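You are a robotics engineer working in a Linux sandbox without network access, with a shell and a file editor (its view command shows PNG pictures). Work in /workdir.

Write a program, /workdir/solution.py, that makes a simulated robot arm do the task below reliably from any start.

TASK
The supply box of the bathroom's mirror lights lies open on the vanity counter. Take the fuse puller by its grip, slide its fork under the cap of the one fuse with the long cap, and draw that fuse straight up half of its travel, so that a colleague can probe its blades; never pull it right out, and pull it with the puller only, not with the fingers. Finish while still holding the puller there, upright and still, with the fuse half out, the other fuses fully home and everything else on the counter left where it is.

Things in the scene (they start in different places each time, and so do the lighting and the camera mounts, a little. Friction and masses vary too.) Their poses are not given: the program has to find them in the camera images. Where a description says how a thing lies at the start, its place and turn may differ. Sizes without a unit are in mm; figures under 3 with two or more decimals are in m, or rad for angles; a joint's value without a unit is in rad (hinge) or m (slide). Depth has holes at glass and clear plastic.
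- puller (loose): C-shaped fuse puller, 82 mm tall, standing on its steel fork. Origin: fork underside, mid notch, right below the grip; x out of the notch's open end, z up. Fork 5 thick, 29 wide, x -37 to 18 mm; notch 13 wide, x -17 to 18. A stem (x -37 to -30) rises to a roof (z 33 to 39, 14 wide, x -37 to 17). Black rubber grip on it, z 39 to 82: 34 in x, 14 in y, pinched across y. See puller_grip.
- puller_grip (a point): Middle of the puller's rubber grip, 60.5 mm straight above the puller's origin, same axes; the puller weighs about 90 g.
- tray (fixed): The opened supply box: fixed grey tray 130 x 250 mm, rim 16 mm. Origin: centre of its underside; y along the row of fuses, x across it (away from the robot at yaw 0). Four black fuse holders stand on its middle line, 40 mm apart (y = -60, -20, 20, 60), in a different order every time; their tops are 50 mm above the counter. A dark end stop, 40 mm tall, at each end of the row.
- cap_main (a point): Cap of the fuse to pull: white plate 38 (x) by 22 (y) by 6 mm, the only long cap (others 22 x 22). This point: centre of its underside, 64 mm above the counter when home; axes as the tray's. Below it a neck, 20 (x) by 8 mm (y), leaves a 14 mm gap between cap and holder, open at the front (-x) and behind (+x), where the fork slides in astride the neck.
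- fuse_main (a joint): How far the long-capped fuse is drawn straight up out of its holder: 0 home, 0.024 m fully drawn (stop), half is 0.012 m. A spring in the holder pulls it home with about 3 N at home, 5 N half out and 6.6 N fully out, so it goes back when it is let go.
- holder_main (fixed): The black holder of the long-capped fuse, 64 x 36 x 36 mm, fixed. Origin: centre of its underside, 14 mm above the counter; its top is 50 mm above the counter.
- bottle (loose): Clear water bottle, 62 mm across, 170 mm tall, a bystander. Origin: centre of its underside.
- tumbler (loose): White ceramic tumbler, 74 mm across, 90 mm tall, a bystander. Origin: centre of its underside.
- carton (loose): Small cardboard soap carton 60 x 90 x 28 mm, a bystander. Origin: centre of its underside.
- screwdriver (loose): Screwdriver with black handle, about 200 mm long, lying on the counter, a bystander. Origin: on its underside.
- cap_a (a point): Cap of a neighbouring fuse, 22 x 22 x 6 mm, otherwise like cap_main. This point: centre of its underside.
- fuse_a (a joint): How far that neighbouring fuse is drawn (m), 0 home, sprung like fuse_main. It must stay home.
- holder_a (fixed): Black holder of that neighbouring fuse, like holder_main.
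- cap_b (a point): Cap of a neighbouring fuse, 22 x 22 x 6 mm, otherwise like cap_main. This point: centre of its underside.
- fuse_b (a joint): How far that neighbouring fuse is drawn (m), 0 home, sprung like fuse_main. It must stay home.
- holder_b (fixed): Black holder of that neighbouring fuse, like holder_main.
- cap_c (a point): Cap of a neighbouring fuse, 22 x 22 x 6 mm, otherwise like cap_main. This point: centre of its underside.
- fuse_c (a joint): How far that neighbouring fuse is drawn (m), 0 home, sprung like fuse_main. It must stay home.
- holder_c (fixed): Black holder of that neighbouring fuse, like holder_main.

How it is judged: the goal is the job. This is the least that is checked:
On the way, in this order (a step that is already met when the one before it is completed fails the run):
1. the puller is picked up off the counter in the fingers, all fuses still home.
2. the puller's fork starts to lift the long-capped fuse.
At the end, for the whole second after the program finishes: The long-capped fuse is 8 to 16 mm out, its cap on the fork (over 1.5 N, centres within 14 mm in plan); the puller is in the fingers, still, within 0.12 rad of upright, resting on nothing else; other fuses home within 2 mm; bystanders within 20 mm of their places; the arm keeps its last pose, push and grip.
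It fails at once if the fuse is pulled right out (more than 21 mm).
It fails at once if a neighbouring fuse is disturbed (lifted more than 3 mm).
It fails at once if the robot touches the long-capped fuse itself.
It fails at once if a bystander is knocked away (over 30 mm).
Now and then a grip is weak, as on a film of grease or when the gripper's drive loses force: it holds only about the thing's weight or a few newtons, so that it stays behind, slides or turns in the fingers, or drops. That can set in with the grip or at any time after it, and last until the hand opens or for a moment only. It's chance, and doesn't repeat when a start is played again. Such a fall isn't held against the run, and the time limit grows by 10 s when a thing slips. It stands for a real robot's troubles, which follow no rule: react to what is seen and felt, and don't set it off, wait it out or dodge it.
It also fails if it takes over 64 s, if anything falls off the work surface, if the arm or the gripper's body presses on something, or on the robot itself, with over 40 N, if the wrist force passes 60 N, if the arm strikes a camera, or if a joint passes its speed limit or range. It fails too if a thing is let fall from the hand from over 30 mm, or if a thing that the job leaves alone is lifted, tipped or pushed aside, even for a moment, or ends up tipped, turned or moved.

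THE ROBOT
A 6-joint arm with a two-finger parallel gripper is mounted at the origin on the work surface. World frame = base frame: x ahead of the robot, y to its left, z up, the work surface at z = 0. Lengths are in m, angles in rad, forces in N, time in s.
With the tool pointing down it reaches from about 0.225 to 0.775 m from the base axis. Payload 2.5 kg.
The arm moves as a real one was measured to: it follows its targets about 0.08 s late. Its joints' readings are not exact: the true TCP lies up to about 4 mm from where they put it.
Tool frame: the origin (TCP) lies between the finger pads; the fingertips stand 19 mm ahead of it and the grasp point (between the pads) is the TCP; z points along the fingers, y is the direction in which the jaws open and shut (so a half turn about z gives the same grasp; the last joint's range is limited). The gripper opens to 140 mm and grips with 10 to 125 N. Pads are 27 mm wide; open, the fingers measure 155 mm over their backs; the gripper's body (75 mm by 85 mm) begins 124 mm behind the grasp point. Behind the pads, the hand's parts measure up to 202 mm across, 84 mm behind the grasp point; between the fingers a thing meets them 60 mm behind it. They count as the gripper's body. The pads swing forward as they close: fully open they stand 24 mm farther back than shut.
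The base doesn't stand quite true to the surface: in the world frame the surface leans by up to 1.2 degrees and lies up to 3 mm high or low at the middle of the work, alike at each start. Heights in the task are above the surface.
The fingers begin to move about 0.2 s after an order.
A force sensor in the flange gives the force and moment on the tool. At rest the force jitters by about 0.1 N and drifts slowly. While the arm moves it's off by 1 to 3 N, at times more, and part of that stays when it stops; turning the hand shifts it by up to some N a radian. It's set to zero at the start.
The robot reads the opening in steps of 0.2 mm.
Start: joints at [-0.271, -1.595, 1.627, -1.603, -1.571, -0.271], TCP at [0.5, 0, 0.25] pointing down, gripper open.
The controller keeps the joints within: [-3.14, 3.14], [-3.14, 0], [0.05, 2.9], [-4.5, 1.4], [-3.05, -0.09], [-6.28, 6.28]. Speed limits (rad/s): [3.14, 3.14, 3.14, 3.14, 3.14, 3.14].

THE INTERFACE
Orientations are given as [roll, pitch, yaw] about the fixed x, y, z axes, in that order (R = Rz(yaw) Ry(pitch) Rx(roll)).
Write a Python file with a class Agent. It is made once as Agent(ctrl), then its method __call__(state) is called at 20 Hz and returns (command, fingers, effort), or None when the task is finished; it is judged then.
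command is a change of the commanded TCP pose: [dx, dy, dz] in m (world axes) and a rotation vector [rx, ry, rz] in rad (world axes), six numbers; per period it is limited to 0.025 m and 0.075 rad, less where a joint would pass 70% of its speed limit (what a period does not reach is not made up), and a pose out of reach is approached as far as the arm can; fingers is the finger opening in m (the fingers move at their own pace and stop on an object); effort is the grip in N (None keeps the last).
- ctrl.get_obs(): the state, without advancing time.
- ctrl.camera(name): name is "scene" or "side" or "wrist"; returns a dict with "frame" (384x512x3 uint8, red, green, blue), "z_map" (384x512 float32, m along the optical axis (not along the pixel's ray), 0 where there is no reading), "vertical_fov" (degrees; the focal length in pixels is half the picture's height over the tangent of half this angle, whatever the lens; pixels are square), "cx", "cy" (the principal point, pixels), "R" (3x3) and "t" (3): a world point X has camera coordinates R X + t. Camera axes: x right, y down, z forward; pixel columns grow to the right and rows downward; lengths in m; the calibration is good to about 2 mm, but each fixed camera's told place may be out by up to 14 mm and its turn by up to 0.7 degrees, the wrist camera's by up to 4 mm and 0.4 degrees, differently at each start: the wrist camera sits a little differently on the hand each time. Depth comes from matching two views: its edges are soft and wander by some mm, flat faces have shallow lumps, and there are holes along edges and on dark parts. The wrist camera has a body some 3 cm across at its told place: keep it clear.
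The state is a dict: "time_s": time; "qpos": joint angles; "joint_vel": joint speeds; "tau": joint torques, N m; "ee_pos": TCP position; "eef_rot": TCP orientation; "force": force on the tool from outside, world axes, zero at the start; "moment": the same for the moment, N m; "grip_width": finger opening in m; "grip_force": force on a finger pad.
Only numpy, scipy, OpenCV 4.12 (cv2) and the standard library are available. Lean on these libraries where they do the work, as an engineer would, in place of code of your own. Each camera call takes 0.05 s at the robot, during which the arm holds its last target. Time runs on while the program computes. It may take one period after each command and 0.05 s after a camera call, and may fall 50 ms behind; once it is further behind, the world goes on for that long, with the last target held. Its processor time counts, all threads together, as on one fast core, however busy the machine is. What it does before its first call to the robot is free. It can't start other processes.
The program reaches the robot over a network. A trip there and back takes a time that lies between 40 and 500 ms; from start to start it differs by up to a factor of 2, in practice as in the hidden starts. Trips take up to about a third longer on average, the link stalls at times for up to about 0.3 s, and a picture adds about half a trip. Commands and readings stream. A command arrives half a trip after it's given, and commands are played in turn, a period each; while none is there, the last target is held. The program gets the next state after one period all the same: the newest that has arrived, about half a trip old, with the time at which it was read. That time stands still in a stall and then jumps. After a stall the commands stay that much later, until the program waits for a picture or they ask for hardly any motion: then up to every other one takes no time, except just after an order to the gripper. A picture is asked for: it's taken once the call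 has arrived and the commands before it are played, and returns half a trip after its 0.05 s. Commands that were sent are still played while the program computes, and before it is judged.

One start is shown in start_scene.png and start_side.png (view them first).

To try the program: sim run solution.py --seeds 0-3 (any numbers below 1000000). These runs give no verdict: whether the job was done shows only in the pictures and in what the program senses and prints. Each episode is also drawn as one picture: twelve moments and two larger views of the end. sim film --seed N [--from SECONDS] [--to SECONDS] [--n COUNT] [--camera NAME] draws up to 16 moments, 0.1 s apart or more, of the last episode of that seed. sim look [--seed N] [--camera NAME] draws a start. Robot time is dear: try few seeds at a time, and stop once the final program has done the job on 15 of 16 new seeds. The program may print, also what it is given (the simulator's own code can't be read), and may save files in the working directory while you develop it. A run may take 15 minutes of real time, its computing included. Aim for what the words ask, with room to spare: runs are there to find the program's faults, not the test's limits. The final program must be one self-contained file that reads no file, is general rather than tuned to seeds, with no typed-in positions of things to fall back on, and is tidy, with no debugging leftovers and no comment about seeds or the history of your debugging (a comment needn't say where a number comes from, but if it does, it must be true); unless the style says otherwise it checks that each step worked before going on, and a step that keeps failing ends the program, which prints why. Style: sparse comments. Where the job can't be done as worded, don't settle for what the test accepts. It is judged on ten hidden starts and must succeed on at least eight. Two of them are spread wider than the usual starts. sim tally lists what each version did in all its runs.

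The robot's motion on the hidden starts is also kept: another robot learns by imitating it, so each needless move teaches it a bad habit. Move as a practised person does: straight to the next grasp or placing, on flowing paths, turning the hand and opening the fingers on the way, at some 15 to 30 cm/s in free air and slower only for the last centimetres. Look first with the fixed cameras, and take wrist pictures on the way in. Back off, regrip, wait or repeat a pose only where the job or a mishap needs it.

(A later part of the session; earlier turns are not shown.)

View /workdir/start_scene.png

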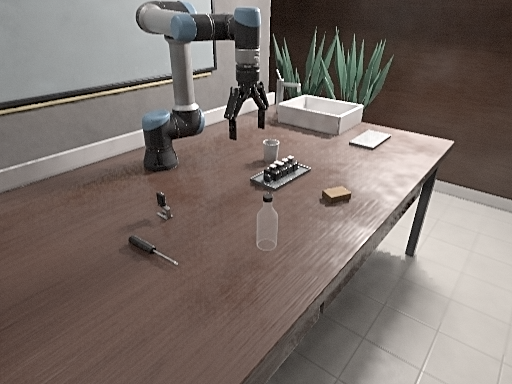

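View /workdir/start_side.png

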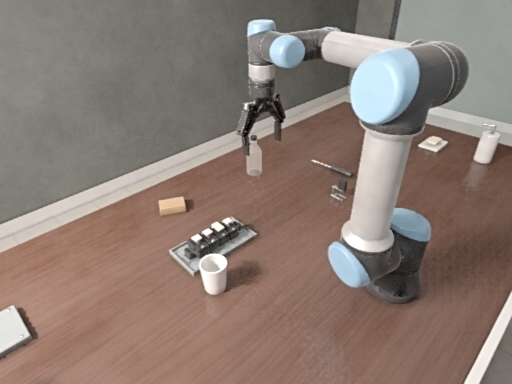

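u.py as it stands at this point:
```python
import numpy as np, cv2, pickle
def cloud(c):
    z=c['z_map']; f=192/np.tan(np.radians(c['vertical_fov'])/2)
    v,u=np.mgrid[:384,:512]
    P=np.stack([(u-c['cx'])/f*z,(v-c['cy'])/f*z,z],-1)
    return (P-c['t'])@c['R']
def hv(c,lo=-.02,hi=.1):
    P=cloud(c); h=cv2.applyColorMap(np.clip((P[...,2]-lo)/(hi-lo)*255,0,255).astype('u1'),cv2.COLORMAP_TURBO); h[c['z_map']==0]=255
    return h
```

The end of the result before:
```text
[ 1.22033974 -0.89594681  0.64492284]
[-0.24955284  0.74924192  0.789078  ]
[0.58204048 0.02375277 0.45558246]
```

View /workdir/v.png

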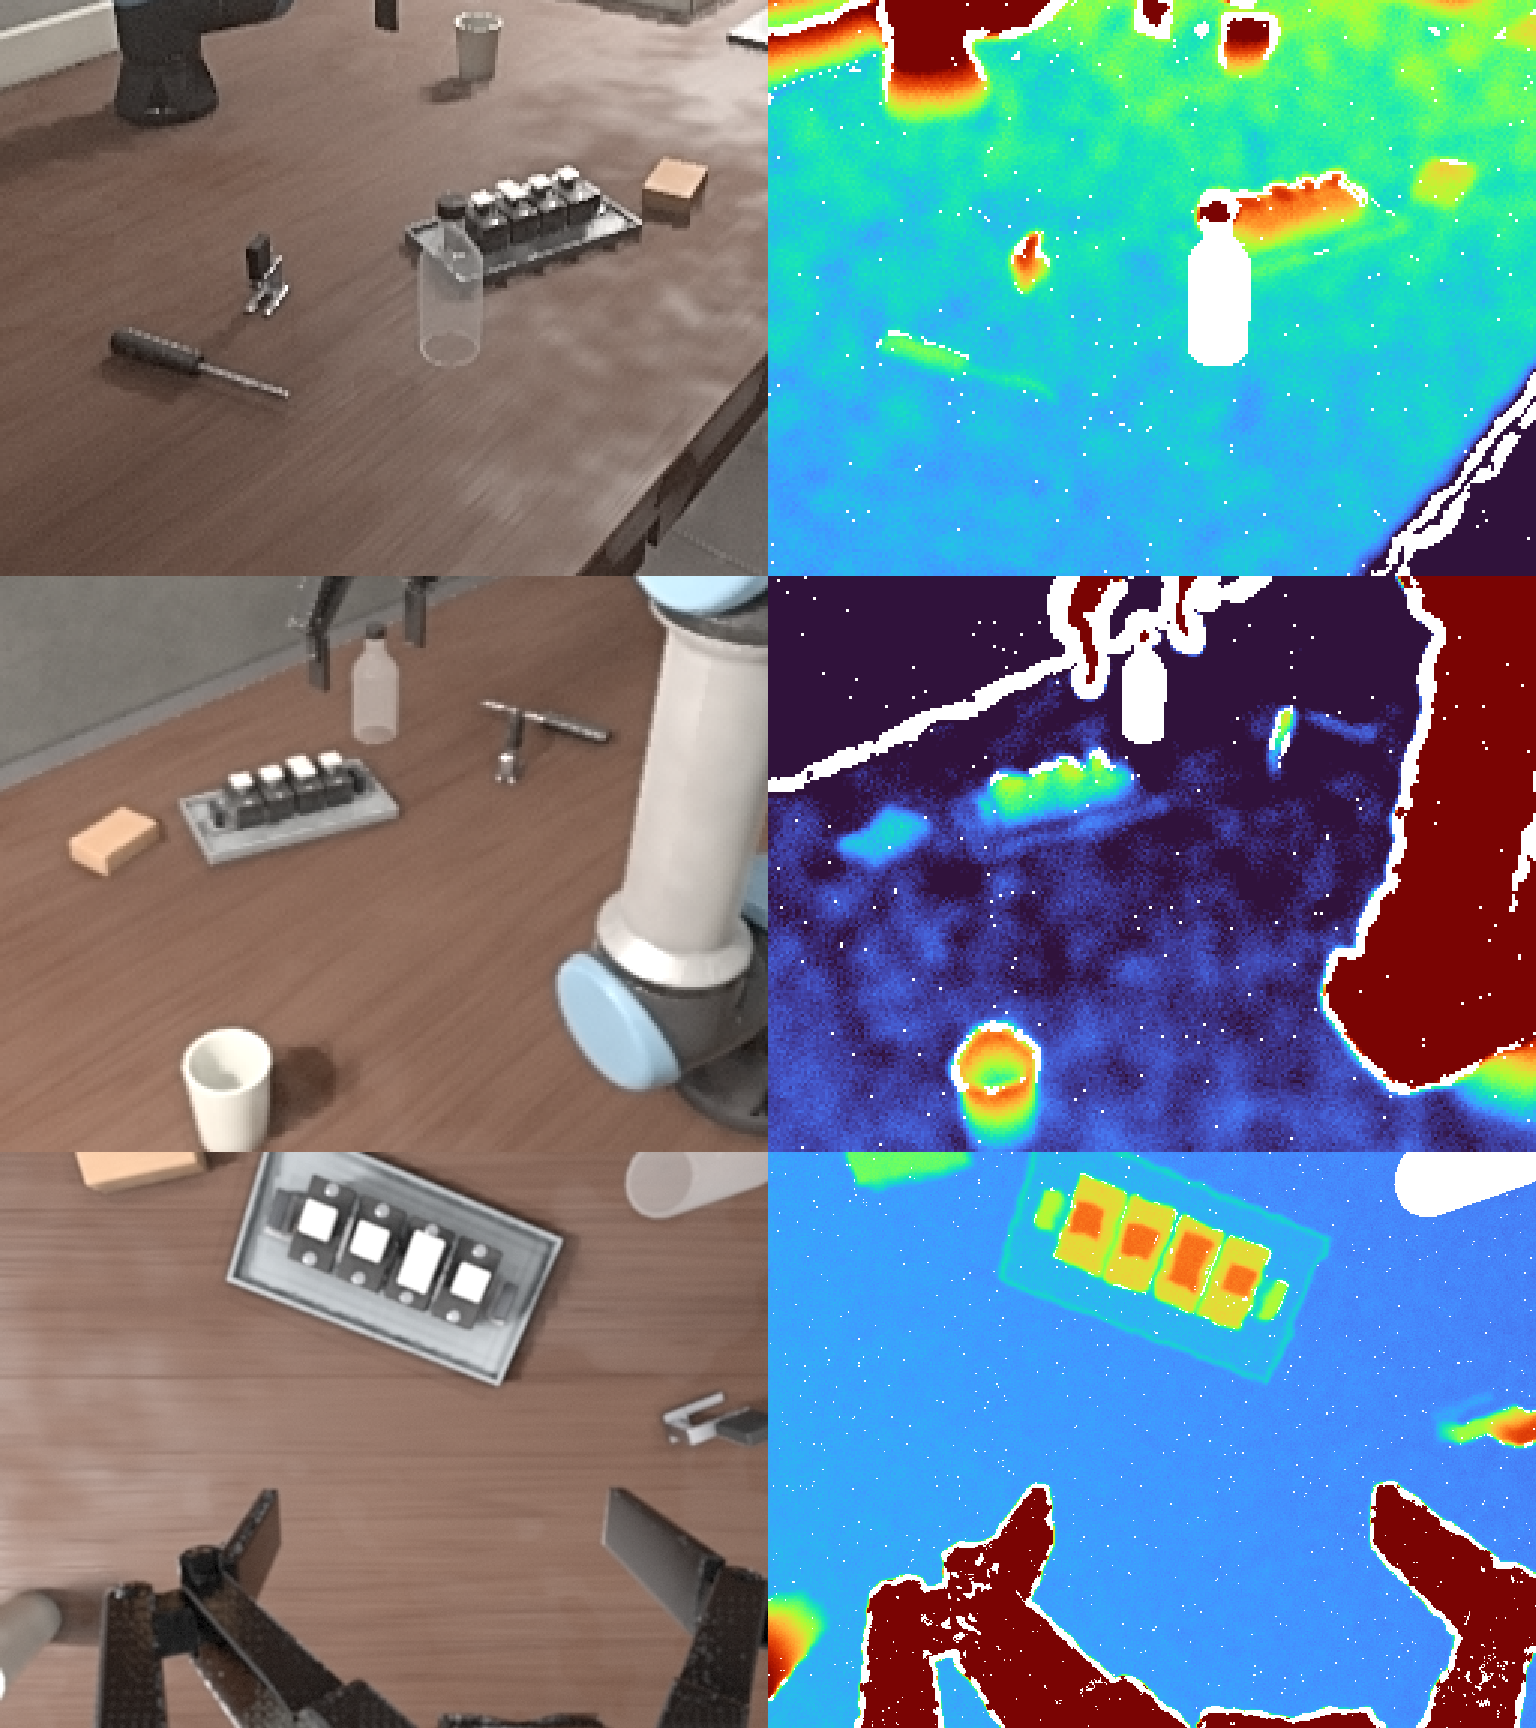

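```bash
cd /workdir; cat > probe.py <<'E'
import numpy as np, pickle, time, os
class Agent:
    def __init__(s, ctrl):
        s.c=ctrl
    def __call__(s, st):
        d={'st':st}
        for n in ('scene','side','wrist'):
            d[n]=s.c.camera(n)
        i=int(abs(d['scene']['t'][0])*1e7)
        print(i, s.c.get_obs()['time_s'])
        pickle.dump(d,open(f'/workdir/d/q{i}.pkl','wb'))
        return None
E
sim run probe.py --seeds 1-12 > probe.log; cat probe.log | grep -v peaks | paste - - -
python3 - <<'E'
import re,os
t=open('probe.log').read()
for s,i in re.findall(r'seed (\d+):.*?printed:\s+(\d+)',t,re.S): os.rename(f'd/q{i}.pkl',f'd/p{s}.pkl')
from u import *
for s in range(13):
  d=pickle.load(open(f'd/p{s}.pkl','rb')); out=[]
  for n in('scene','side','wrist'):
    P=cloud(d[n]); m=(d[n]['z_map']>0)&(abs(P[...,2])<.05)&(abs(P[...,0]-.5)<.3)&(abs(P[...,1])<.4); Q=P[m]
    A=np.c_[Q[:,0]-.5,Q[:,1],np.ones(len(Q))];k=np.ones(len(Q),bool)
    for th in(.02,.01,.005,.004,.004):
      c=np.linalg.lstsq(A[k],Q[k,2],rcond=None)[0]; r=Q[:,2]-A@c; k=abs(r)<th
    out+=[*c*1000,r[k].std()*1000]
  print(s,np.round(out,1), np.round(-d['wrist']['R'].T@d['wrist']['t'],4),round(d['wrist']['vertical_fov'],2))
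E
```

```text
seed 1: ran (2.31 s)	  printed:	    4343195 0.9167
seed 2: ran (2.42 s)	  printed:	    4393153 1.0083
seed 3: ran (2.23 s)	  printed:	    4189026 0.8417
seed 4: ran (2.33 s)	  printed:	    3811900 0.9333
seed 5: ran (2.99 s)	  printed:	    4174285 1.55
seed 6: ran (2.24 s)	  printed:	    3941751 0.85
seed 7: ran (2.44 s)	  printed:	    4342321 1.0333
seed 8: ran (2.57 s)	  printed:	    3983928 1.15
seed 9: ran (2.3 s)	  printed:	    4287194 0.8833
seed 10: ran (2.39 s, 0.05 s of it while the program computed)	  printed:	    4377932 0.9083
seed 11: ran (2.38 s, 0.07 s of it while the program computed)	  printed:	    4264294 0.9667
seed 12: ran (2.25 s)	  printed:	    4351952 0.8667
12 run		
0 [ -4.3  20.9  19.4   2.   -7.4  14.5 -17.7   2.1  -5.1  10.1   3.2   1. ] [0.582  0.0238 0.4556] 60.38
1 [ 4.5 16.2 -2.7  2.  -2.7  7.8 -8.6  2.1 -5.8  6.2  3.3  1. ] [0.582  0.0238 0.4556] 60.38
2 [-2.1 20.5  9.8  2.  10.7 14.8  0.6  2.  -3.9  1.6  0.9  1. ] [0.582  0.0237 0.4556] 60.38
3 [ 1.5  6.4 -8.   2.   3.4 -0.9 10.3  2.1 -5.9  7.7  1.   1. ] [0.582  0.0238 0.4556] 60.38
4 [-5.9 10.3 11.5  2.  -5.8 15.2 -9.1  2.1 -6.4  6.1 -3.   1. ] [0.582  0.0238 0.4556] 60.38
5 [-2.5  5.2  3.   2.   3.7 15.   4.4  2.1 -3.7  4.2  0.9  1. ] [0.582  0.0237 0.4556] 60.38
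6 [ 2.6 11.7  3.4  2.   7.9  9.4 11.7  2.  -6.   6.7  4.6  1. ] [0.582  0.0238 0.4556] 60.38
7 [-6.2 13.8  9.4  2.  -0.3 12.6  0.9  2.  -8.1  3.3  4.2  1. ] [0.582  0.0238 0.4556] 60.38
8 [  7.    2.6 -11.2   2.   -3.2   4.3   7.6   2.1  -5.1   1.3   2.5   1. ] [0.582  0.0237 0.4556] 60.38
9 [  3.3  20.8   9.8   2.   -5.7  19.2 -20.    2.1   0.1   3.4   3.7   1. ] [0.582  0.0237 0.4556] 60.38
10 [ 5.  16.5  9.5  2.  -1.2 17.6  0.9  2.1 -4.2  8.1  0.6  1. ] [0.582  0.0238 0.4556] 60.38
11 [-6.3  6.1  0.4  2.   3.7 13.2 10.6  2.  -5.2 -1.   3.4  1. ] [0.582  0.0237 0.4556] 60.38
12 [  8.9   5.8 -14.2   2.    2.6   8.1  -0.2   2.1  -4.9   8.    4.    1. ] [0.582  0.0237 0.4556] 60.38
```

```bash
cd /workdir; cat > per.py <<'E'
import cv2
import numpy as np
from scipy import ndimage, optimize
from scipy.spatial.transform import Rotation

cv2.setNumThreads(1)
UP = np.array([0.0, 0.0, 1.0])

# Puller as boxes (low corner, high corner), bottom to top; the last is the rubber grip.
BOXES = 1e-3 * np.array([
    [[-37, -14.5, 0], [-17, 14.5, 5]], [[-17, 6.5, 0], [18, 14.5, 5]],
    [[-17, -14.5, 0], [18, -6.5, 5]], [[-37, -7, 5], [-30, 7, 33]],
    [[-37, -7, 33], [17, 7, 39]], [[-17, -7, 39], [17, 7, 82]]])

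def rot_z(a):
    return Rotation.from_rotvec(a * UP).as_matrix()

def wrap(a):
    return (a + np.pi) % (2 * np.pi) - np.pi

class View:
    """One picture with its point cloud and the counter's plane as seen in it."""

    def __init__(self, shot):
        self.rgb, self.z = shot["frame"], shot["z_map"]
        self.R, self.t = np.asarray(shot["R"]), np.asarray(shot["t"])
        self.eye = -self.R.T @ self.t
        self.f = self.z.shape[0] / 2 / np.tan(np.radians(shot["vertical_fov"]) / 2)
        self.c = np.array([shot["cx"], shot["cy"]])
        v, u = np.indices(self.z.shape, dtype=np.float32)
        rays = np.dstack([(u - shot["cx"]) / self.f, (v - shot["cy"]) / self.f, np.ones_like(u)])
        self.rays = cv2.transform(rays.astype(np.float32), self.R.T)
        self.xyz = self.rays * self.z[..., None] + self.eye.astype(np.float32)
        self.valid = self.z > 0
        self.plane = self.fit_counter()
        self.height = np.where(self.valid, self.xyz[..., 2] - self.floor(self.xyz), -1.0)

    def fit_counter(self):
        p = self.xyz[::6, ::6][self.valid[::6, ::6]].astype(float)
        p = p[(abs(p[:, 2]) < 0.04) & (p[:, 0] > 0.1) & (np.hypot(p[:, 0], p[:, 1]) < 0.85)]
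        A = np.c_[p[:, :2], np.ones(len(p))]
        plane = np.array([0, 0, np.percentile(p[:, 2], 30)])
        for band in (0.012, 0.008, 0.005, 0.003, 0.003):
            near = abs(p[:, 2] - A @ plane) < band
            plane = np.linalg.lstsq(A[near], p[near, 2], rcond=None)[0]
        return plane

    def floor(self, p):
        return p[..., 0] * self.plane[0] + p[..., 1] * self.plane[1] + self.plane[2]

    def project(self, p):
        q = p @ self.R.T + self.t
        return q[..., :2] / q[..., 2:] * self.f + self.c

    def blobs(self, low, high):
        """Masks' points of the things within reach between two heights."""
        reach = np.hypot(self.xyz[..., 0], self.xyz[..., 1])
        mask = (self.height > low) & (self.height < high) & (reach > 0.2) & (reach < 0.9) & (self.xyz[..., 0] > 0.05)
        labels, _ = ndimage.label(cv2.dilate(mask.astype(np.uint8), np.ones((3, 3))))
        for i, box in enumerate(ndimage.find_objects(labels), 1):
            own = (labels[box] == i) & mask[box]
            if own.sum() >= 6:
                yield self.xyz[box][own], self.height[box][own], self.rgb[box][own]
E
cat > t1.py <<'E'
from per import *; import pickle,time
for s in range(13):
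  d=pickle.load(open(f'd/p{s}.pkl','rb')); print('seed',s)
  for n in('scene','side','wrist'):
    t=time.time();v=View(d[n]);t=time.time()-t
    for p,h,c in v.blobs(.042,.22):
      top=h>h.max()-.03
      print('  ',n,len(p),np.round(np.median(p[top,:2],0)*1000),'top %.0f'%(h.max()*1000),'ext',np.round(np.ptp(p[:,:2],axis=0)*1000),'gray',np.median(c[top]), 'area %.0f'%(len(p)*(np.linalg.norm(p[0]-v.eye)/v.f*1000)**2))
print(t)
E
python3 t1.py
```

```text
seed 0
   scene 339 [142. 862.] top 105 ext [229.  51.] gray 132.0 area 13020
   scene 9 [ 76. 192.] top 201 ext [13. 19.] gray 142.5 area 194
   scene 12 [343. 269.] top 192 ext [237. 315.] gray 64.5 area 320
   scene 170 [300. 380.] top 84 ext [ 88. 104.] gray 119.0 area 4135
   scene 470 [ 700. -214.] top 168 ext [144. 329.] gray 48.0 area 6310
   scene 83 [ 499. -273.] top 76 ext [61. 63.] gray 47.0 area 934
   side 9 [ 700. -211.] top 154 ext [17. 17.] gray 71.0 area 159
   side 21 [ 203. -446.] top 218 ext [135. 370.] gray 111.0 area 343
   side 34 [ 504. -283.] top 75 ext [27. 58.] gray 72.5 area 589
   side 348 [630.  19.] top 68 ext [111. 154.] gray 102.0 area 5375
   side 268 [ 66. 196.] top 220 ext [54. 32.] gray 213.0 area 1661
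   side 639 [291. 386.] top 87 ext [112.  85.] gray 239.0 area 5436
   wrist 1755 [645.  70.] top 72 ext [69. 53.] gray 106.0 area 2867
   wrist 1719 [632.  34.] top 72 ext [67. 53.] gray 109.0 area 2758
   wrist 1627 [618.  -2.] top 72 ext [69. 51.] gray 197.0 area 2576
   wrist 1561 [605. -38.] top 72 ext [67. 52.] gray 113.0 area 2484
   wrist 607 [ 493. -266.] top 83 ext [32. 45.] gray 70.0 area 1497
   wrist 10 [491. -96.] top 212 ext [58. 85.] gray 104.0 area 21
   wrist 7 [ 495. -101.] top 215 ext [59. 91.] gray 104.0 area 15
   wrist 10 [ 481. -122.] top 218 ext [ 66. 102.] gray 104.0 area 23
   wrist 7 [484.  77.] top 216 ext [46. 26.] gray 108.0 area 10
   wrist 7 [483. -93.] top 213 ext [50. 57.] gray 135.0 area 12
   wrist 9 [474. -95.] top 209 ext [74. 77.] gray 145.0 area 13
   wrist 30 [463.  81.] top 217 ext [91. 35.] gray 126.0 area 20
   wrist 6 [ 441. -181.] top 185 ext [ 69. 102.] gray 113.0 area 9
   wrist 8 [449.  84.] top 198 ext [84. 36.] gray 121.0 area 9
   wrist 7 [458. 130.] top 219 ext [98. 79.] gray 143.0 area 12
   wrist 9 [433.  92.] top 195 ext [93. 37.] gray 121.0 area 7
   wrist 27 [423. 182.] top 219 ext [113. 113.] gray 95.0 area 42
   wrist 942 [290. 351.] top 91 ext [91. 44.] gray 136.0 area 3144
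   wrist 12 [ 381. -204.] top 204 ext [120. 140.] gray 97.5 area 35
   wrist 11 [373. 136.] top 200 ext [119.  66.] gray 147.0 area 12
   wrist 9 [ 373. -142.] top 210 ext [138. 113.] gray 98.0 area 27
   wrist 7 [377. 189.] top 212 ext [114.  94.] gray 137.0 area 20
   wrist 8 [355. 121.] top 214 ext [163.  68.] gray 138.0 area 15
   wrist 14 [318.  -8.] top 195 ext [119.  14.] gray 108.5 area 19
seed 1
   scene 362 [127. 861.] top 110 ext [257.  58.] gray 156.0 area 13855
   scene 172 [324. 293.] top 82 ext [136. 172.] gray 192.0 area 4127
   scene 277 [557. 147.] top 70 ext [107. 171.] gray 82.0 area 4759
   scene 59 [ 683. -165.] top 170 ext [160. 213.] gray 59.0 area 777
   scene 71 [ 493. -295.] top 74 ext [28. 36.] gray 72.0 area 707
   side 20 [ 148. -353.] top 219 ext [124. 368.] gray 97.0 area 377
   side 39 [ 485. -298.] top 76 ext [22. 54.] gray 61.5 area 654
   side 511 [521. 179.] top 72 ext [129. 154.] gray 95.0 area 6634
   side 89 [ 74. 188.] top 215 ext [44. 17.] gray 163.0 area 540
   side 610 [316. 295.] top 88 ext [85. 93.] gray 164.0 area 5275
   wrist 436 [ 660. -151.] top 171 ext [ 38. 106.] gray 72.0 area 496
   wrist 6379 [530. 172.] top 72 ext [129. 164.] gray 108.0 area 10337
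   wrist 388 [ 478. -275.] top 83 ext [33. 33.] gray 80.0 area 1010
   wrist 12 [495.  85.] top 218 ext [57. 51.] gray 150.0 area 22
   wrist 7 [495. -91.] top 218 ext [50. 59.] gray 97.0 area 5
   wrist 11 [492.  93.] top 218 ext [61. 51.] gray 128.0 area 20
   wrist 22 [ 480. -119.] top 219 ext [63. 93.] gray 109.0 area 30
   wrist 13 [472. -89.] top 209 ext [66. 67.] gray 97.0 area 26
   wrist 8 [470.  84.] top 214 ext [73. 37.] gray 89.0 area 8
   wrist 27 [ 464. -143.] top 219 ext [ 84. 124.] gray 108.0 area 50
   wrist 13 [462. 136.] top 212 ext [83. 85.] gray 141.0 area 28
   wrist 16 [448. 148.] top 204 ext [99. 80.] gray 117.0 area 36
   wrist 2296 [429. 184.] top 214 ext [195. 190.] gray 195.0 area 5718
   wrist 10 [ 437. -113.] top 210 ext [100.  91.] gray 82.0 area 17
   wrist 7 [365. 169.] top 194 ext [113.  75.] gray 92.0 area 9
   wrist 12 [ 382. -138.] top 207 ext [125. 102.] gray 93.5 area 30
   wrist 11 [375.  45.] top 219 ext [137.  13.] gray 102.5 area 12
   wrist 9 [350. 218.] top 192 ext [134. 111.] gray 91.0 area 13
   wrist 7 [334.   4.] top 192 ext [130.  11.] gray 93.0 area 18
   wrist 11 [325. 178.] top 198 ext [122.  72.] gray 77.0 area 17
seed 2
   scene 339 [154. 859.] top 102 ext [241.  59.] gray 128.0 area 12415
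   scene 134 [298. 370.] top 80 ext [ 85. 100.] gray 110.0 area 3046
   scene 448 [ 749. -169.] top 168 ext [237. 353.] gray 59.0 area 6593
   scene 105 [ 537. -288.] top 79 ext [55. 42.] gray 20.0 area 995
   side 19 [ 590. -145.] top 213 ext [233. 225.] gray 92.0 area 353
   side 7 [711. -75.] top 196 ext [23. 20.] gray 160.0 area 107
   side 55 [ 548. -288.] top 73 ext [71. 63.] gray 76.0 area 1066
   side 8 [ 171. -328.] top 209 ext [115. 314.] gray 99.0 area 108
   side 466 [569.  86.] top 73 ext [ 79. 165.] gray 112.0 area 6674
   side 6 [  64. -227.] top 93 ext [32. 78.] gray 115.0 area 84
   side 425 [ 72. 203.] top 220 ext [73. 51.] gray 213.0 area 2542
   side 665 [318. 384.] top 87 ext [96. 77.] gray 232.0 area 5255
   wrist 4581 [560.  92.] top 73 ext [ 64. 117.] gray 118.0 area 7418
   wrist 1410 [560.  13.] top 72 ext [63. 36.] gray 103.0 area 2190
   wrist 163 [ 529. -288.] top 53 ext [33. 13.] gray 71.0 area 404
   wrist 12 [492.  79.] top 214 ext [72. 43.] gray 81.0 area 22
   wrist 30 [472. 103.] top 204 ext [64. 49.] gray 132.0 area 57
   wrist 10 [ 485. -114.] top 220 ext [ 71. 104.] gray 115.0 area 23
   wrist 24 [475.  78.] top 219 ext [69. 36.] gray 112.0 area 34
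   wrist 18 [476. -92.] top 220 ext [80. 81.] gray 98.0 area 13
   wrist 10 [458. 132.] top 214 ext [60. 54.] gray 135.0 area 17
   wrist 7 [ 414. -136.] top 192 ext [89. 82.] gray 111.5 area 11
   wrist 9 [ 427. -126.] top 216 ext [110. 102.] gray 78.5 area 12
   wrist 1380 [301. 346.] top 89 ext [96. 55.] gray 127.0 area 4537
   wrist 12 [420.  93.] top 215 ext [105.  50.] gray 114.0 area 28
   wrist 13 [407. 182.] top 216 ext [124. 113.] gray 87.0 area 26
   wrist 6 [ 348. -145.] top 190 ext [85. 60.] gray 96.0 area 11
   wrist 9 [349. -96.] top 213 ext [156.  84.] gray 99.5 area 19
   wrist 10 [350. -42.] top 218 ext [158.  40.] gray 103.0 area 26
   wrist 7 [285. 246.] top 158 ext [103.  82.] gray 117.0 area 26
   wrist 6 [317.   9.] top 180 ext [87.  8.] gray 105.0 area 9
   wrist 7 [ 334. -109.] top 193 ext [135.  74.] gray 100.0 area 20
seed 3
   scene 371 [166. 858.] top 102 ext [262.  56.] gray 109.0 area 13944
   scene 8 [266. 343.] top 179 ext [230. 285.] gray 144.0 area 199
   scene 8 [418. 161.] top 216 ext [304. 375.] gray 131.0 area 208
   scene 135 [276. 351.] top 83 ext [ 73. 113.] gray 96.0 area 3092
   scene 448 [ 702. -250.] top 171 ext [163. 330.] gray 68.0 area 5922
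   scene 53 [ 582. -262.] top 80 ext [46. 44.] gray 10.0 area 511
   side 9 [641. -69.] top 195 ext [191. 189.] gray 116.0 area 129
   side 7 [ 286. -259.] top 194 ext [123. 228.] gray 110.0 area 115
   side 11 [ 597. -264.] top 57 ext [17. 26.] gray 69.0 area 193
   side 375 [589.  -9.] top 72 ext [ 93. 165.] gray 105.0 area 5664
   side 6 [ 114. -214.] top 119 ext [ 33. 106.] gray 103.0 area 69
   side 399 [ 67. 202.] top 220 ext [75. 51.] gray 209.0 area 2273
   side 642 [277. 373.] top 87 ext [89. 86.] gray 224.0 area 4850
   wrist 4929 [596. -38.] top 73 ext [ 78. 122.] gray 112.0 area 8352
   wrist 1513 [585.  41.] top 73 ext [63. 42.] gray 110.0 area 2375
   wrist 761 [ 577. -251.] top 85 ext [35. 39.] gray 84.0 area 1811
   wrist 36 [496. -93.] top 220 ext [72. 91.] gray 103.5 area 77
   wrist 10 [ 484. -123.] top 216 ext [ 67. 105.] gray 109.0 area 17
   wrist 8 [477.  83.] top 212 ext [68. 37.] gray 95.0 area 5
   wrist 19 [478. -89.] top 219 ext [81. 80.] gray 90.0 area 14
   wrist 14 [459.  83.] top 215 ext [88. 40.] gray 105.0 area 27
   wrist 9 [ 436. -190.] top 192 ext [ 76. 114.] gray 97.0 area 11
   wrist 7 [435. 146.] top 209 ext [91. 81.] gray 126.0 area 17
   wrist 12 [424.  94.] top 211 ext [95. 45.] gray 122.0 area 17
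   wrist 7 [ 427. -130.] top 216 ext [115. 110.] gray 76.0 area 16
   wrist 14 [405.  88.] top 202 ext [100.  44.] gray 122.5 area 32
   wrist 1859 [275. 344.] top 90 ext [96. 64.] gray 121.0 area 6239
   wrist 6 [ 372. -224.] top 181 ext [107. 119.] gray 85.5 area 12
   wrist 7 [ 345. -216.] top 184 ext [100. 104.] gray 98.0 area 17
   wrist 19 [327. -64.] top 201 ext [141.  61.] gray 111.5 area 58
   wrist 10 [ 350. -130.] top 216 ext [169. 106.] gray 93.0 area 35
seed 4
   scene 322 [153. 868.] top 106 ext [252.  48.] gray 79.0 area 12171
   scene 7 [212. 404.] top 175 ext [168. 201.] gray 112.0 area 207
   scene 7 [302. 355.] top 196 ext [219. 297.] gray 98.0 area 220
   scene 12 [303. 154.] top 219 ext [241. 274.] gray 27.0 area 220
   scene 129 [274. 374.] top 84 ext [ 89. 160.] gray 63.0 area 3138
   scene 260 [495. 198.] top 73 ext [ 88. 161.] gray 65.0 area 4808
   scene 83 [ 443. -258.] top 81 ext [34. 55.] gray 18.0 area 911
   scene 49 [ 697. -246.] top 167 ext [42. 47.] gray 29.5 area 389
   side 46 [ 450. -258.] top 80 ext [33. 64.] gray 58.0 area 744
   side 617 [478. 238.] top 69 ext [ 97. 170.] gray 114.0 area 7311
   side 196 [ 66. 194.] top 217 ext [47. 26.] gray 216.0 area 1203
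   side 633 [282. 392.] top 84 ext [101.  89.] gray 222.0 area 4920
   wrist 5941 [489. 222.] top 73 ext [ 95. 177.] gray 144.0 area 10598
   wrist 632 [ 451. -256.] top 84 ext [26. 68.] gray 68.0 area 1547
   wrist 13 [499. -99.] top 218 ext [50. 72.] gray 104.0 area 25
   wrist 9 [454. 115.] top 82 ext [13. 23.] gray 130.0 area 17
   wrist 6 [493. -92.] top 212 ext [58. 74.] gray 129.0 area 12
   wrist 10 [487.  96.] top 219 ext [61. 51.] gray 139.5 area 19
   wrist 6 [ 477. -135.] top 196 ext [57. 88.] gray 119.0 area 14
   wrist 11 [482.  79.] top 219 ext [76. 36.] gray 86.5 area 21
   wrist 17 [ 480. -128.] top 220 ext [ 73. 114.] gray 97.0 area 41
   wrist 24 [470. -91.] top 217 ext [81. 77.] gray 110.5 area 50
   wrist 13 [ 456. -105.] top 211 ext [88. 86.] gray 70.0 area 16
   wrist 10 [ 447. -186.] top 195 ext [ 73. 116.] gray 114.0 area 16
   wrist 10 [446.  89.] top 208 ext [100.  46.] gray 125.0 area 8
   wrist 6 [418.  93.] top 201 ext [97. 40.] gray 131.0 area 13
   wrist 788 [277. 360.] top 90 ext [79. 37.] gray 113.0 area 2744
   wrist 6 [ 390. -207.] top 191 ext [104. 121.] gray 89.0 area 21
   wrist 15 [ 372. -205.] top 203 ext [118. 130.] gray 97.0 area 23
   wrist 19 [370. 122.] top 211 ext [129.  69.] gray 112.0 area 28
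   wrist 8 [324.  16.] top 163 ext [103.   8.] gray 114.0 area 17
   wrist 12 [370. -58.] top 216 ext [146.  62.] gray 107.5 area 35
   wrist 7 [353. 203.] top 196 ext [129. 103.] gray 126.0 area 18
   wrist 8 [330. 169.] top 185 ext [123.  71.] gray 129.0 area 15
   wrist 11 [ 336. -123.] top 211 ext [140.  90.] gray 102.0 area 26
seed 5
   scene 10 [250. 430.] top 206 ext [211. 298.] gray 98.0 area 312
   scene 439 [180. 850.] top 104 ext [271.  64.] gray 127.0 area 16314
   scene 6 [247. 231.] top 219 ext [200. 229.] gray 109.0 area 115
   scene 9 [352. 236.] top 212 ext [62. 76.] gray 100.5 area 165
   scene 161 [307. 334.] top 88 ext [117. 109.] gray 148.0 area 3737
   scene 388 [556. 133.] top 69 ext [104. 186.] gray 78.0 area 6284
   scene 66 [ 684. -248.] top 169 ext [168. 158.] gray 63.0 area 652
   scene 121 [ 452. -310.] top 79 ext [34. 51.] gray 59.0 area 1284
   side 11 [ 666. -218.] top 188 ext [59. 60.] gray 63.0 area 198
   side 41 [ 447. -286.] top 74 ext [40. 68.] gray 52.5 area 729
   side 7 [ 319. -294.] top 118 ext [ 66. 111.] gray 103.0 area 118
   side 524 [542. 164.] top 68 ext [117. 153.] gray 101.0 area 6426
   side 300 [ 66. 199.] top 220 ext [57. 36.] gray 212.0 area 1834
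   side 598 [308. 360.] top 85 ext [92. 98.] gray 197.0 area 5250
   wrist 6392 [553. 155.] top 73 ext [111. 169.] gray 117.0 area 12082
   wrist 306 [ 449. -284.] top 79 ext [28. 32.] gray 77.0 area 791
   wrist 12 [496.  91.] top 207 ext [51. 43.] gray 136.5 area 22
   wrist 13 [502.  78.] top 214 ext [54. 35.] gray 100.0 area 18
   wrist 7 [501. -96.] top 218 ext [55. 95.] gray 109.0 area 15
   wrist 16 [486. -91.] top 219 ext [60. 81.] gray 120.5 area 34
   wrist 30 [481.  78.] top 218 ext [87. 35.] gray 65.0 area 20
   wrist 9 [ 473. -143.] top 198 ext [ 67. 109.] gray 99.5 area 17
   wrist 7 [469. 112.] top 201 ext [66. 53.] gray 156.5 area 14
   wrist 12 [ 434. -131.] top 136 ext [45. 41.] gray 116.0 area 20
   wrist 12 [ 436. -127.] top 203 ext [84. 84.] gray 104.5 area 11
   wrist 7 [ 432. -129.] top 209 ext [93. 92.] gray 97.0 area 14
   wrist 2051 [311. 335.] top 90 ext [102.  68.] gray 187.0 area 6437
   wrist 9 [ 396. -155.] top 196 ext [107. 104.] gray 87.5 area 27
   wrist 12 [ 385. -217.] top 204 ext [117. 137.] gray 91.0 area 21
   wrist 7 [410. 143.] top 218 ext [97. 65.] gray 94.0 area 6
   wrist 6 [367. 124.] top 210 ext [128.  61.] gray 100.5 area 6
   wrist 6 [355. -31.] top 185 ext [112.  25.] gray 101.0 area 16
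   wrist 9 [369. -12.] top 213 ext [141.  23.] gray 110.0 area 24
   wrist 13 [ 357. -104.] top 213 ext [128.  74.] gray 90.5 area 35
   wrist 6 [ 328. -155.] top 176 ext [118.  79.] gray 93.0 area 13
seed 6
   scene 325 [143. 859.] top 105 ext [231.  51.] gray 121.0 area 12374
   scene 11 [239. 224.] top 218 ext [183. 210.] gray 122.0 area 207
   scene 9 [393.  50.] top 216 ext [195. 226.] gray 32.0 area 124
   scene 163 [263. 319.] top 84 ext [127. 137.] gray 111.0 area 4043
   scene 363 [426.  11.] top 72 ext [ 81. 188.] gray 136.0 area 5723
   scene 35 [ 689. -202.] top 168 ext [32. 30.] gray 97.0 area 289
   scene 10 [ 608. -143.] top 74 ext [19. 14.] gray 56.0 area 100
   side 10 [ 702. -195.] top 162 ext [28. 22.] gray 57.5 area 178
   side 9 [ 271. -232.] top 216 ext [155. 286.] gray 114.0 area 168
   side 30 [ 606. -124.] top 85 ext [20. 38.] gray 76.0 area 475
   side 6 [ 212. -111.] top 172 ext [109. 205.] gray 124.0 area 95
   side 540 [417.  47.] top 73 ext [ 73. 170.] gray 95.0 area 7096
   side 10 [  87. -196.] top 115 ext [ 38. 102.] gray 127.0 area 130
   side 304 [ 64. 206.] top 220 ext [46. 36.] gray 193.0 area 1816
   side 623 [264. 335.] top 84 ext [86. 92.] gray 241.0 area 4983
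   wrist 653 [ 605. -138.] top 84 ext [34. 48.] gray 70.0 area 1211
   wrist 1254 [433. -30.] top 73 ext [68. 38.] gray 98.0 area 2119
   wrist 1133 [431.   7.] top 72 ext [68. 34.] gray 95.0 area 1892
   wrist 2395 [430.  64.] top 72 ext [67. 76.] gray 117.0 area 4015
   wrist 9 [497. -94.] top 219 ext [68. 80.] gray 101.0 area 7
   wrist 24 [489.  77.] top 216 ext [77. 37.] gray 128.5 area 43
   wrist 9 [478. -94.] top 214 ext [56. 64.] gray 141.0 area 11
   wrist 10 [461. 113.] top 198 ext [64. 49.] gray 123.0 area 20
   wrist 10 [465. 130.] top 218 ext [84. 80.] gray 126.0 area 21
   wrist 14 [447.  87.] top 207 ext [91. 39.] gray 108.0 area 10
   wrist 11 [ 440. -119.] top 200 ext [80. 77.] gray 102.0 area 14
   wrist 6 [ 416. -143.] top 185 ext [77. 74.] gray 108.0 area 15
   wrist 33 [ 412. -144.] top 216 ext [120. 115.] gray 97.0 area 93
   wrist 2905 [349. 200.] top 208 ext [143. 177.] gray 158.0 area 9086
   wrist 6 [394. 146.] top 219 ext [123.  78.] gray 116.0 area 8
   wrist 10 [ 290. -126.] top 138 ext [84. 43.] gray 76.0 area 31
   wrist 6 [ 349. -107.] top 200 ext [127.  72.] gray 75.0 area 12
   wrist 8 [354. -62.] top 213 ext [143.  58.] gray 70.5 area 18
seed 7
   scene 329 [134. 863.] top 108 ext [253.  51.] gray 125.0 area 12229
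   scene 31 [ 75. 193.] top 217 ext [50. 36.] gray 110.0 area 646
   scene 10 [275. 179.] top 219 ext [246. 278.] gray 48.0 area 215
   scene 6 [318. 312.] top 166 ext [233. 309.] gray 140.0 area 183
   scene 122 [307. 369.] top 84 ext [112. 154.] gray 116.0 area 3131
   scene 282 [558. 145.] top 71 ext [ 74. 187.] gray 117.0 area 4723
   scene 152 [ 697. -289.] top 172 ext [213. 221.] gray 88.5 area 1760
   side 23 [ 185. -344.] top 213 ext [141. 373.] gray 116.5 area 469
   side 18 [ 276. -194.] top 211 ext [153. 254.] gray 137.0 area 287
   side 70 [531. -96.] top 79 ext [40. 49.] gray 80.0 area 1024
   side 10 [194. -53.] top 166 ext [118. 188.] gray 199.0 area 144
   side 573 [543. 188.] top 74 ext [ 85. 174.] gray 100.0 area 7279
   side 8 [214. -70.] top 104 ext [31. 58.] gray 112.0 area 94
   side 372 [ 68. 201.] top 220 ext [69. 46.] gray 203.0 area 2153
   side 667 [308. 392.] top 86 ext [111.  88.] gray 230.0 area 5321
   wrist 6375 [544. 166.] top 72 ext [ 77. 167.] gray 131.0 area 10024
   wrist 620 [ 525. -111.] top 84 ext [39. 35.] gray 81.0 area 1068
   wrist 12 [482.  88.] top 193 ext [53. 32.] gray 103.0 area 21
   wrist 15 [468. 114.] top 207 ext [71. 57.] gray 137.0 area 16
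   wrist 9 [ 463. -149.] top 214 ext [ 81. 122.] gray 87.5 area 24
   wrist 12 [ 445. -111.] top 204 ext [90. 85.] gray 99.5 area 24
   wrist 1167 [300. 346.] top 89 ext [81. 46.] gray 118.0 area 3823
   wrist 7 [309. 206.] top 128 ext [65. 41.] gray 118.0 area 16
   wrist 6 [362.  49.] top 181 ext [109.   9.] gray 108.0 area 12
   wrist 7 [377. 135.] top 202 ext [124.  67.] gray 131.0 area 12
   wrist 13 [358. 204.] top 219 ext [159. 130.] gray 117.5 area 26
   wrist 6 [336. 166.] top 191 ext [111.  62.] gray 116.0 area 9
seed 8
   scene 388 [154. 861.] top 106 ext [300.  67.] gray 135.0 area 14569
   scene 16 [103. 176.] top 187 ext [42. 35.] gray 97.0 area 336
   scene 181 [287. 315.] top 85 ext [ 83. 118.] gray 121.0 area 4101
   scene 324 [605. 106.] top 66 ext [ 73. 187.] gray 110.0 area 5173
   scene 47 [ 434. -239.] top 73 ext [47. 39.] gray 30.5 area 541
   scene 66 [ 715. -227.] top 166 ext [ 88. 133.] gray 62.0 area 512
   side 7 [ 695. -241.] top 162 ext [10. 17.] gray 36.0 area 121
   side 8 [612. -37.] top 213 ext [149. 137.] gray 44.0 area 139
   side 35 [ 412. -249.] top 72 ext [36. 32.] gray 34.0 area 538
   side 507 [563. 126.] top 73 ext [ 71. 173.] gray 48.0 area 6473
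   side 593 [267. 316.] top 84 ext [92. 92.] gray 148.0 area 4877
   wrist 6506 [576. 132.] top 73 ext [ 71. 162.] gray 115.0 area 10067
   wrist 692 [ 480. -121.] top 219 ext [101. 162.] gray 138.0 area 1670
   wrist 6 [468.  84.] top 211 ext [70. 36.] gray 85.0 area 8
   wrist 7 [455.  87.] top 218 ext [87. 40.] gray 79.0 area 5
   wrist 8 [423. 164.] top 180 ext [60. 52.] gray 142.0 area 8
   wrist 8 [ 450. -167.] top 215 ext [ 92. 141.] gray 86.5 area 17
   wrist 11 [438. 179.] top 216 ext [ 99. 115.] gray 130.0 area 30
   wrist 18 [417.  94.] top 215 ext [111.  49.] gray 113.5 area 38
   wrist 10 [ 423. -128.] top 215 ext [106.  99.] gray 107.0 area 9
   wrist 2822 [382. 207.] top 192 ext [185. 185.] gray 120.0 area 8891
   wrist 13 [ 388. -146.] top 211 ext [126. 109.] gray 91.0 area 30
   wrist 9 [360.  61.] top 182 ext [110.  19.] gray 106.5 area 10
   wrist 6 [361.  42.] top 189 ext [115.  10.] gray 107.0 area 14
   wrist 6 [361. 140.] top 198 ext [115.  64.] gray 170.5 area 13
   wrist 8 [342. -72.] top 193 ext [126.  54.] gray 94.5 area 23
   wrist 12 [363. -91.] top 215 ext [155.  85.] gray 92.0 area 22
   wrist 6 [348. 124.] top 213 ext [136.  60.] gray 121.0 area 7
seed 9
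   scene 383 [160. 861.] top 107 ext [255.  55.] gray 126.0 area 14377
   scene 13 [ 65. 199.] top 208 ext [24. 23.] gray 211.0 area 276
   scene 154 [327. 347.] top 87 ext [82. 89.] gray 117.0 area 3447
   scene 326 [ 703. -112.] top 171 ext [180. 253.] gray 48.0 area 4642
   scene 86 [ 435. -267.] top 75 ext [39. 28.] gray 14.0 area 904
   side 8 [674. -41.] top 220 ext [193. 150.] gray 170.0 area 130
   side 9 [  63. -896.] top 70 ext [20.  4.] gray 188.0 area 239
   side 61 [ 436. -250.] top 69 ext [49. 44.] gray 65.0 area 1040
   side 400 [567.  55.] top 66 ext [ 82. 182.] gray 100.0 area 6067
   side 13 [ 128. -213.] top 178 ext [ 76. 208.] gray 107.5 area 186
   side 367 [ 67. 207.] top 220 ext [71. 52.] gray 203.0 area 2323
   side 579 [325. 372.] top 86 ext [ 83. 100.] gray 198.0 area 4869
   wrist 1556 [584.  82.] top 72 ext [66. 42.] gray 125.0 area 2486
   wrist 1454 [578.  44.] top 72 ext [65. 43.] gray 125.0 area 2252
   wrist 2974 [568. -15.] top 72 ext [72. 81.] gray 150.0 area 4584
   wrist 640 [ 437. -267.] top 83 ext [43. 56.] gray 83.0 area 1578
   wrist 11 [494.  79.] top 213 ext [57. 36.] gray 99.0 area 20
   wrist 20 [ 493. -109.] top 219 ext [ 67. 110.] gray 103.5 area 42
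   wrist 14 [493.  90.] top 213 ext [66. 53.] gray 126.5 area 26
   wrist 26 [472. -93.] top 218 ext [92. 81.] gray 143.0 area 55
   wrist 22 [ 457. -160.] top 219 ext [ 90. 138.] gray 87.0 area 46
   wrist 9 [ 457. -103.] top 218 ext [76. 73.] gray 119.0 area 9
   wrist 1918 [330. 333.] top 89 ext [102.  65.] gray 145.0 area 5769
   wrist 9 [440. 156.] top 206 ext [84. 76.] gray 111.0 area 19
   wrist 15 [416. 180.] top 214 ext [113. 112.] gray 97.0 area 40
   wrist 8 [404.  69.] top 214 ext [114.  30.] gray 109.0 area 18
   wrist 9 [380. 138.] top 201 ext [124.  67.] gray 102.5 area 9
   wrist 21 [380.  28.] top 219 ext [161.  13.] gray 107.0 area 20
seed 10
   scene 314 [160. 865.] top 103 ext [245.  49.] gray 125.5 area 12018
   scene 11 [222. 300.] top 216 ext [228. 271.] gray 194.0 area 230
   scene 46 [ 99. 179.] top 204 ext [59. 74.] gray 85.0 area 981
   scene 8 [399.  84.] top 216 ext [324. 389.] gray 147.0 area 138
   scene 138 [296. 370.] top 82 ext [ 80. 110.] gray 108.0 area 3300
   scene 362 [723. -92.] top 169 ext [251. 308.] gray 76.0 area 5711
   scene 110 [ 460. -184.] top 81 ext [72. 71.] gray 36.0 area 1373
   side 8 [ 455. -514.] top 195 ext [ 90. 171.] gray 131.5 area 180
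   side 11 [662. -32.] top 211 ext [189. 171.] gray 124.0 area 219
   side 143 [  63. -892.] top 129 ext [33. 21.] gray 203.0 area 3693
   side 8 [ 143. -280.] top 213 ext [ 53. 156.] gray 123.0 area 114
   side 65 [ 450. -168.] top 76 ext [41. 43.] gray 78.0 area 1016
   side 541 [519. 133.] top 72 ext [116. 169.] gray 111.0 area 6851
   side 370 [ 66. 211.] top 220 ext [72. 63.] gray 206.0 area 2224
   side 702 [276. 386.] top 86 ext [87. 95.] gray 234.0 area 5400
   wrist 4289 [534. 126.] top 72 ext [107. 128.] gray 132.0 area 7383
   wrist 1266 [498.  54.] top 72 ext [66. 54.] gray 113.0 area 2016
   wrist 492 [ 451. -184.] top 85 ext [39. 50.] gray 84.0 area 1025
   wrist 15 [495. -98.] top 220 ext [59. 86.] gray 182.0 area 31
   wrist 8 [485. -92.] top 208 ext [63. 71.] gray 107.0 area 14
   wrist 13 [ 481. -117.] top 220 ext [ 71. 105.] gray 104.5 area 28
   wrist 10 [469.  85.] top 216 ext [73. 39.] gray 112.5 area 19
   wrist 7 [470. -93.] top 215 ext [46. 49.] gray 92.5 area 6
   wrist 6 [ 473. -128.] top 211 ext [ 72. 103.] gray 98.0 area 10
   wrist 12 [467. 112.] top 213 ext [76. 65.] gray 153.0 area 25
   wrist 26 [455.  86.] top 220 ext [97. 44.] gray 107.0 area 21
   wrist 7 [422. 161.] top 181 ext [64. 56.] gray 140.0 area 10
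   wrist 8 [ 433. -116.] top 212 ext [107.  97.] gray 103.0 area 8
   wrist 8 [ 425. -125.] top 216 ext [117. 106.] gray 90.0 area 23
   wrist 1781 [277. 345.] top 89 ext [99. 60.] gray 131.0 area 6036
   wrist 9 [367. 170.] top 191 ext [110.  71.] gray 100.5 area 25
   wrist 11 [ 380. -137.] top 213 ext [104.  82.] gray 96.5 area 23
   wrist 6 [374. 207.] top 195 ext [110. 100.] gray 136.0 area 14
   wrist 6 [386.  49.] top 212 ext [131.  17.] gray 101.0 area 15
   wrist 8 [324. -29.] top 189 ext [130.  28.] gray 113.0 area 19
   wrist 9 [ 357. -175.] top 213 ext [145. 140.] gray 101.0 area 33
seed 11
   scene 431 [177. 841.] top 100 ext [278.  75.] gray 122.0 area 16125
   scene 11 [225. 252.] top 215 ext [208. 257.] gray 132.5 area 302
   scene 16 [341. 283.] top 217 ext [288. 408.] gray 43.0 area 459
   scene 144 [240. 362.] top 81 ext [80. 95.] gray 121.0 area 3520
   scene 14 [360.  51.] top 206 ext [306. 316.] gray 20.0 area 315
   scene 321 [490. 138.] top 66 ext [138. 186.] gray 55.0 area 5539
   scene 59 [ 672. -257.] top 169 ext [37. 37.] gray 51.0 area 468
   side 6 [ 231. -567.] top 192 ext [ 90. 273.] gray 103.5 area 108
   side 6 [ 226. -486.] top 197 ext [113. 316.] gray 121.0 area 95
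   side 7 [584.   8.] top 214 ext [110. 102.] gray 77.0 area 82
   side 54 [ 637. -163.] top 80 ext [25. 31.] gray 82.0 area 888
   side 543 [506. 168.] top 70 ext [132. 154.] gray 123.0 area 6135
   side 500 [ 73. 196.] top 220 ext [76. 52.] gray 208.0 area 2884
   side 738 [253. 397.] top 86 ext [94. 86.] gray 214.0 area 5438
   wrist 617 [ 616. -175.] top 83 ext [24. 53.] gray 74.0 area 1244
   wrist 4273 [508. 167.] top 72 ext [110. 130.] gray 113.0 area 7855
   wrist 1160 [490.  77.] top 218 ext [68. 61.] gray 68.0 area 1929
   wrist 21 [475.  77.] top 217 ext [76. 36.] gray 105.0 area 34
   wrist 9 [458. 116.] top 209 ext [78. 64.] gray 123.5 area 19
   wrist 7 [ 443. -173.] top 209 ext [ 80. 116.] gray 97.0 area 10
   wrist 7 [391. 220.] top 129 ext [53. 56.] gray 147.0 area 16
   wrist 9 [433. 141.] top 206 ext [96. 81.] gray 117.5 area 22
   wrist 9 [ 426. -126.] top 211 ext [103.  96.] gray 106.0 area 13
   wrist 1241 [247. 355.] top 90 ext [67. 50.] gray 116.0 area 4537
   wrist 9 [365.  28.] top 202 ext [137.   3.] gray 104.0 area 14
   wrist 9 [355. 153.] top 204 ext [147.  80.] gray 107.0 area 21
   wrist 6 [ 322. -105.] top 174 ext [88. 42.] gray 101.5 area 16
seed 12
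   scene 368 [154. 862.] top 106 ext [260.  52.] gray 123.0 area 14027
   scene 12 [ 79. 191.] top 204 ext [42. 44.] gray 193.0 area 258
   scene 11 [338. 272.] top 195 ext [296. 357.] gray 65.0 area 284
   scene 149 [332. 388.] top 83 ext [81. 91.] gray 163.0 area 3445
   scene 319 [582. 171.] top 67 ext [ 71. 182.] gray 81.0 area 5374
   scene 64 [ 385. -191.] top 71 ext [58. 39.] gray 12.0 area 788
   scene 63 [ 763. -146.] top 165 ext [152. 229.] gray 33.0 area 792
   side 7 [ 613. -209.] top 190 ext [135. 164.] gray 119.0 area 116
   side 58 [ 391. -183.] top 71 ext [43. 29.] gray 72.0 area 874
   side 8 [ 131. -263.] top 152 ext [ 46. 145.] gray 108.5 area 101
   side 562 [573. 205.] top 72 ext [ 76. 175.] gray 97.0 area 7555
   side 398 [ 69. 199.] top 220 ext [69. 44.] gray 196.0 area 2512
   side 649 [325. 408.] top 86 ext [111.  97.] gray 181.0 area 5671
   wrist 6893 [570. 196.] top 72 ext [ 68. 170.] gray 105.0 area 14237
   wrist 13 [498. -95.] top 214 ext [57. 78.] gray 126.5 area 27
   wrist 11 [496.  81.] top 219 ext [70. 37.] gray 57.0 area 6
   wrist 7 [ 484. -122.] top 214 ext [63. 98.] gray 107.0 area 12
   wrist 13 [488. -88.] top 220 ext [83. 80.] gray 105.0 area 26
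   wrist 21 [ 473. -139.] top 219 ext [ 68. 106.] gray 111.0 area 50
   wrist 16 [462. 122.] top 209 ext [65. 48.] gray 129.5 area 25
   wrist 11 [470.  80.] top 220 ext [87. 40.] gray 92.5 area 13
   wrist 77 [ 446. -110.] top 214 ext [108.  98.] gray 112.0 area 65
   wrist 133 [320. 372.] top 55 ext [39. 12.] gray 120.0 area 426
   wrist 7 [420. 194.] top 211 ext [56. 55.] gray 124.0 area 7
   wrist 7 [ 399. -155.] top 194 ext [98. 93.] gray 83.0 area 20
   wrist 14 [397. 204.] top 215 ext [113. 114.] gray 110.0 area 33
   wrist 16 [399. 191.] top 220 ext [123. 110.] gray 100.0 area 43
   wrist 10 [378. 162.] top 195 ext [116.  78.] gray 95.0 area 11
   wrist 14 [372.  54.] top 199 ext [121.  23.] gray 99.5 area 35
   wrist 9 [ 367. -155.] top 191 ext [111.  90.] gray 102.0 area 27
   wrist 10 [347. 135.] top 201 ext [144.  67.] gray 104.0 area 22
   wrist 9 [371. -81.] top 219 ext [156.  81.] gray 102.0 area 27
   wrist 20 [354. -42.] top 217 ext [155.  55.] gray 101.0 area 39
   wrist 11 [362.  13.] top 219 ext [162.  13.] gray 96.5 area 13
   wrist 6 [358. -56.] top 211 ext [152.  52.] gray 116.0 area 18
   wrist 12 [ 353. -135.] top 219 ext [158. 110.] gray 92.0 area 41
0.010564804077148438
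```

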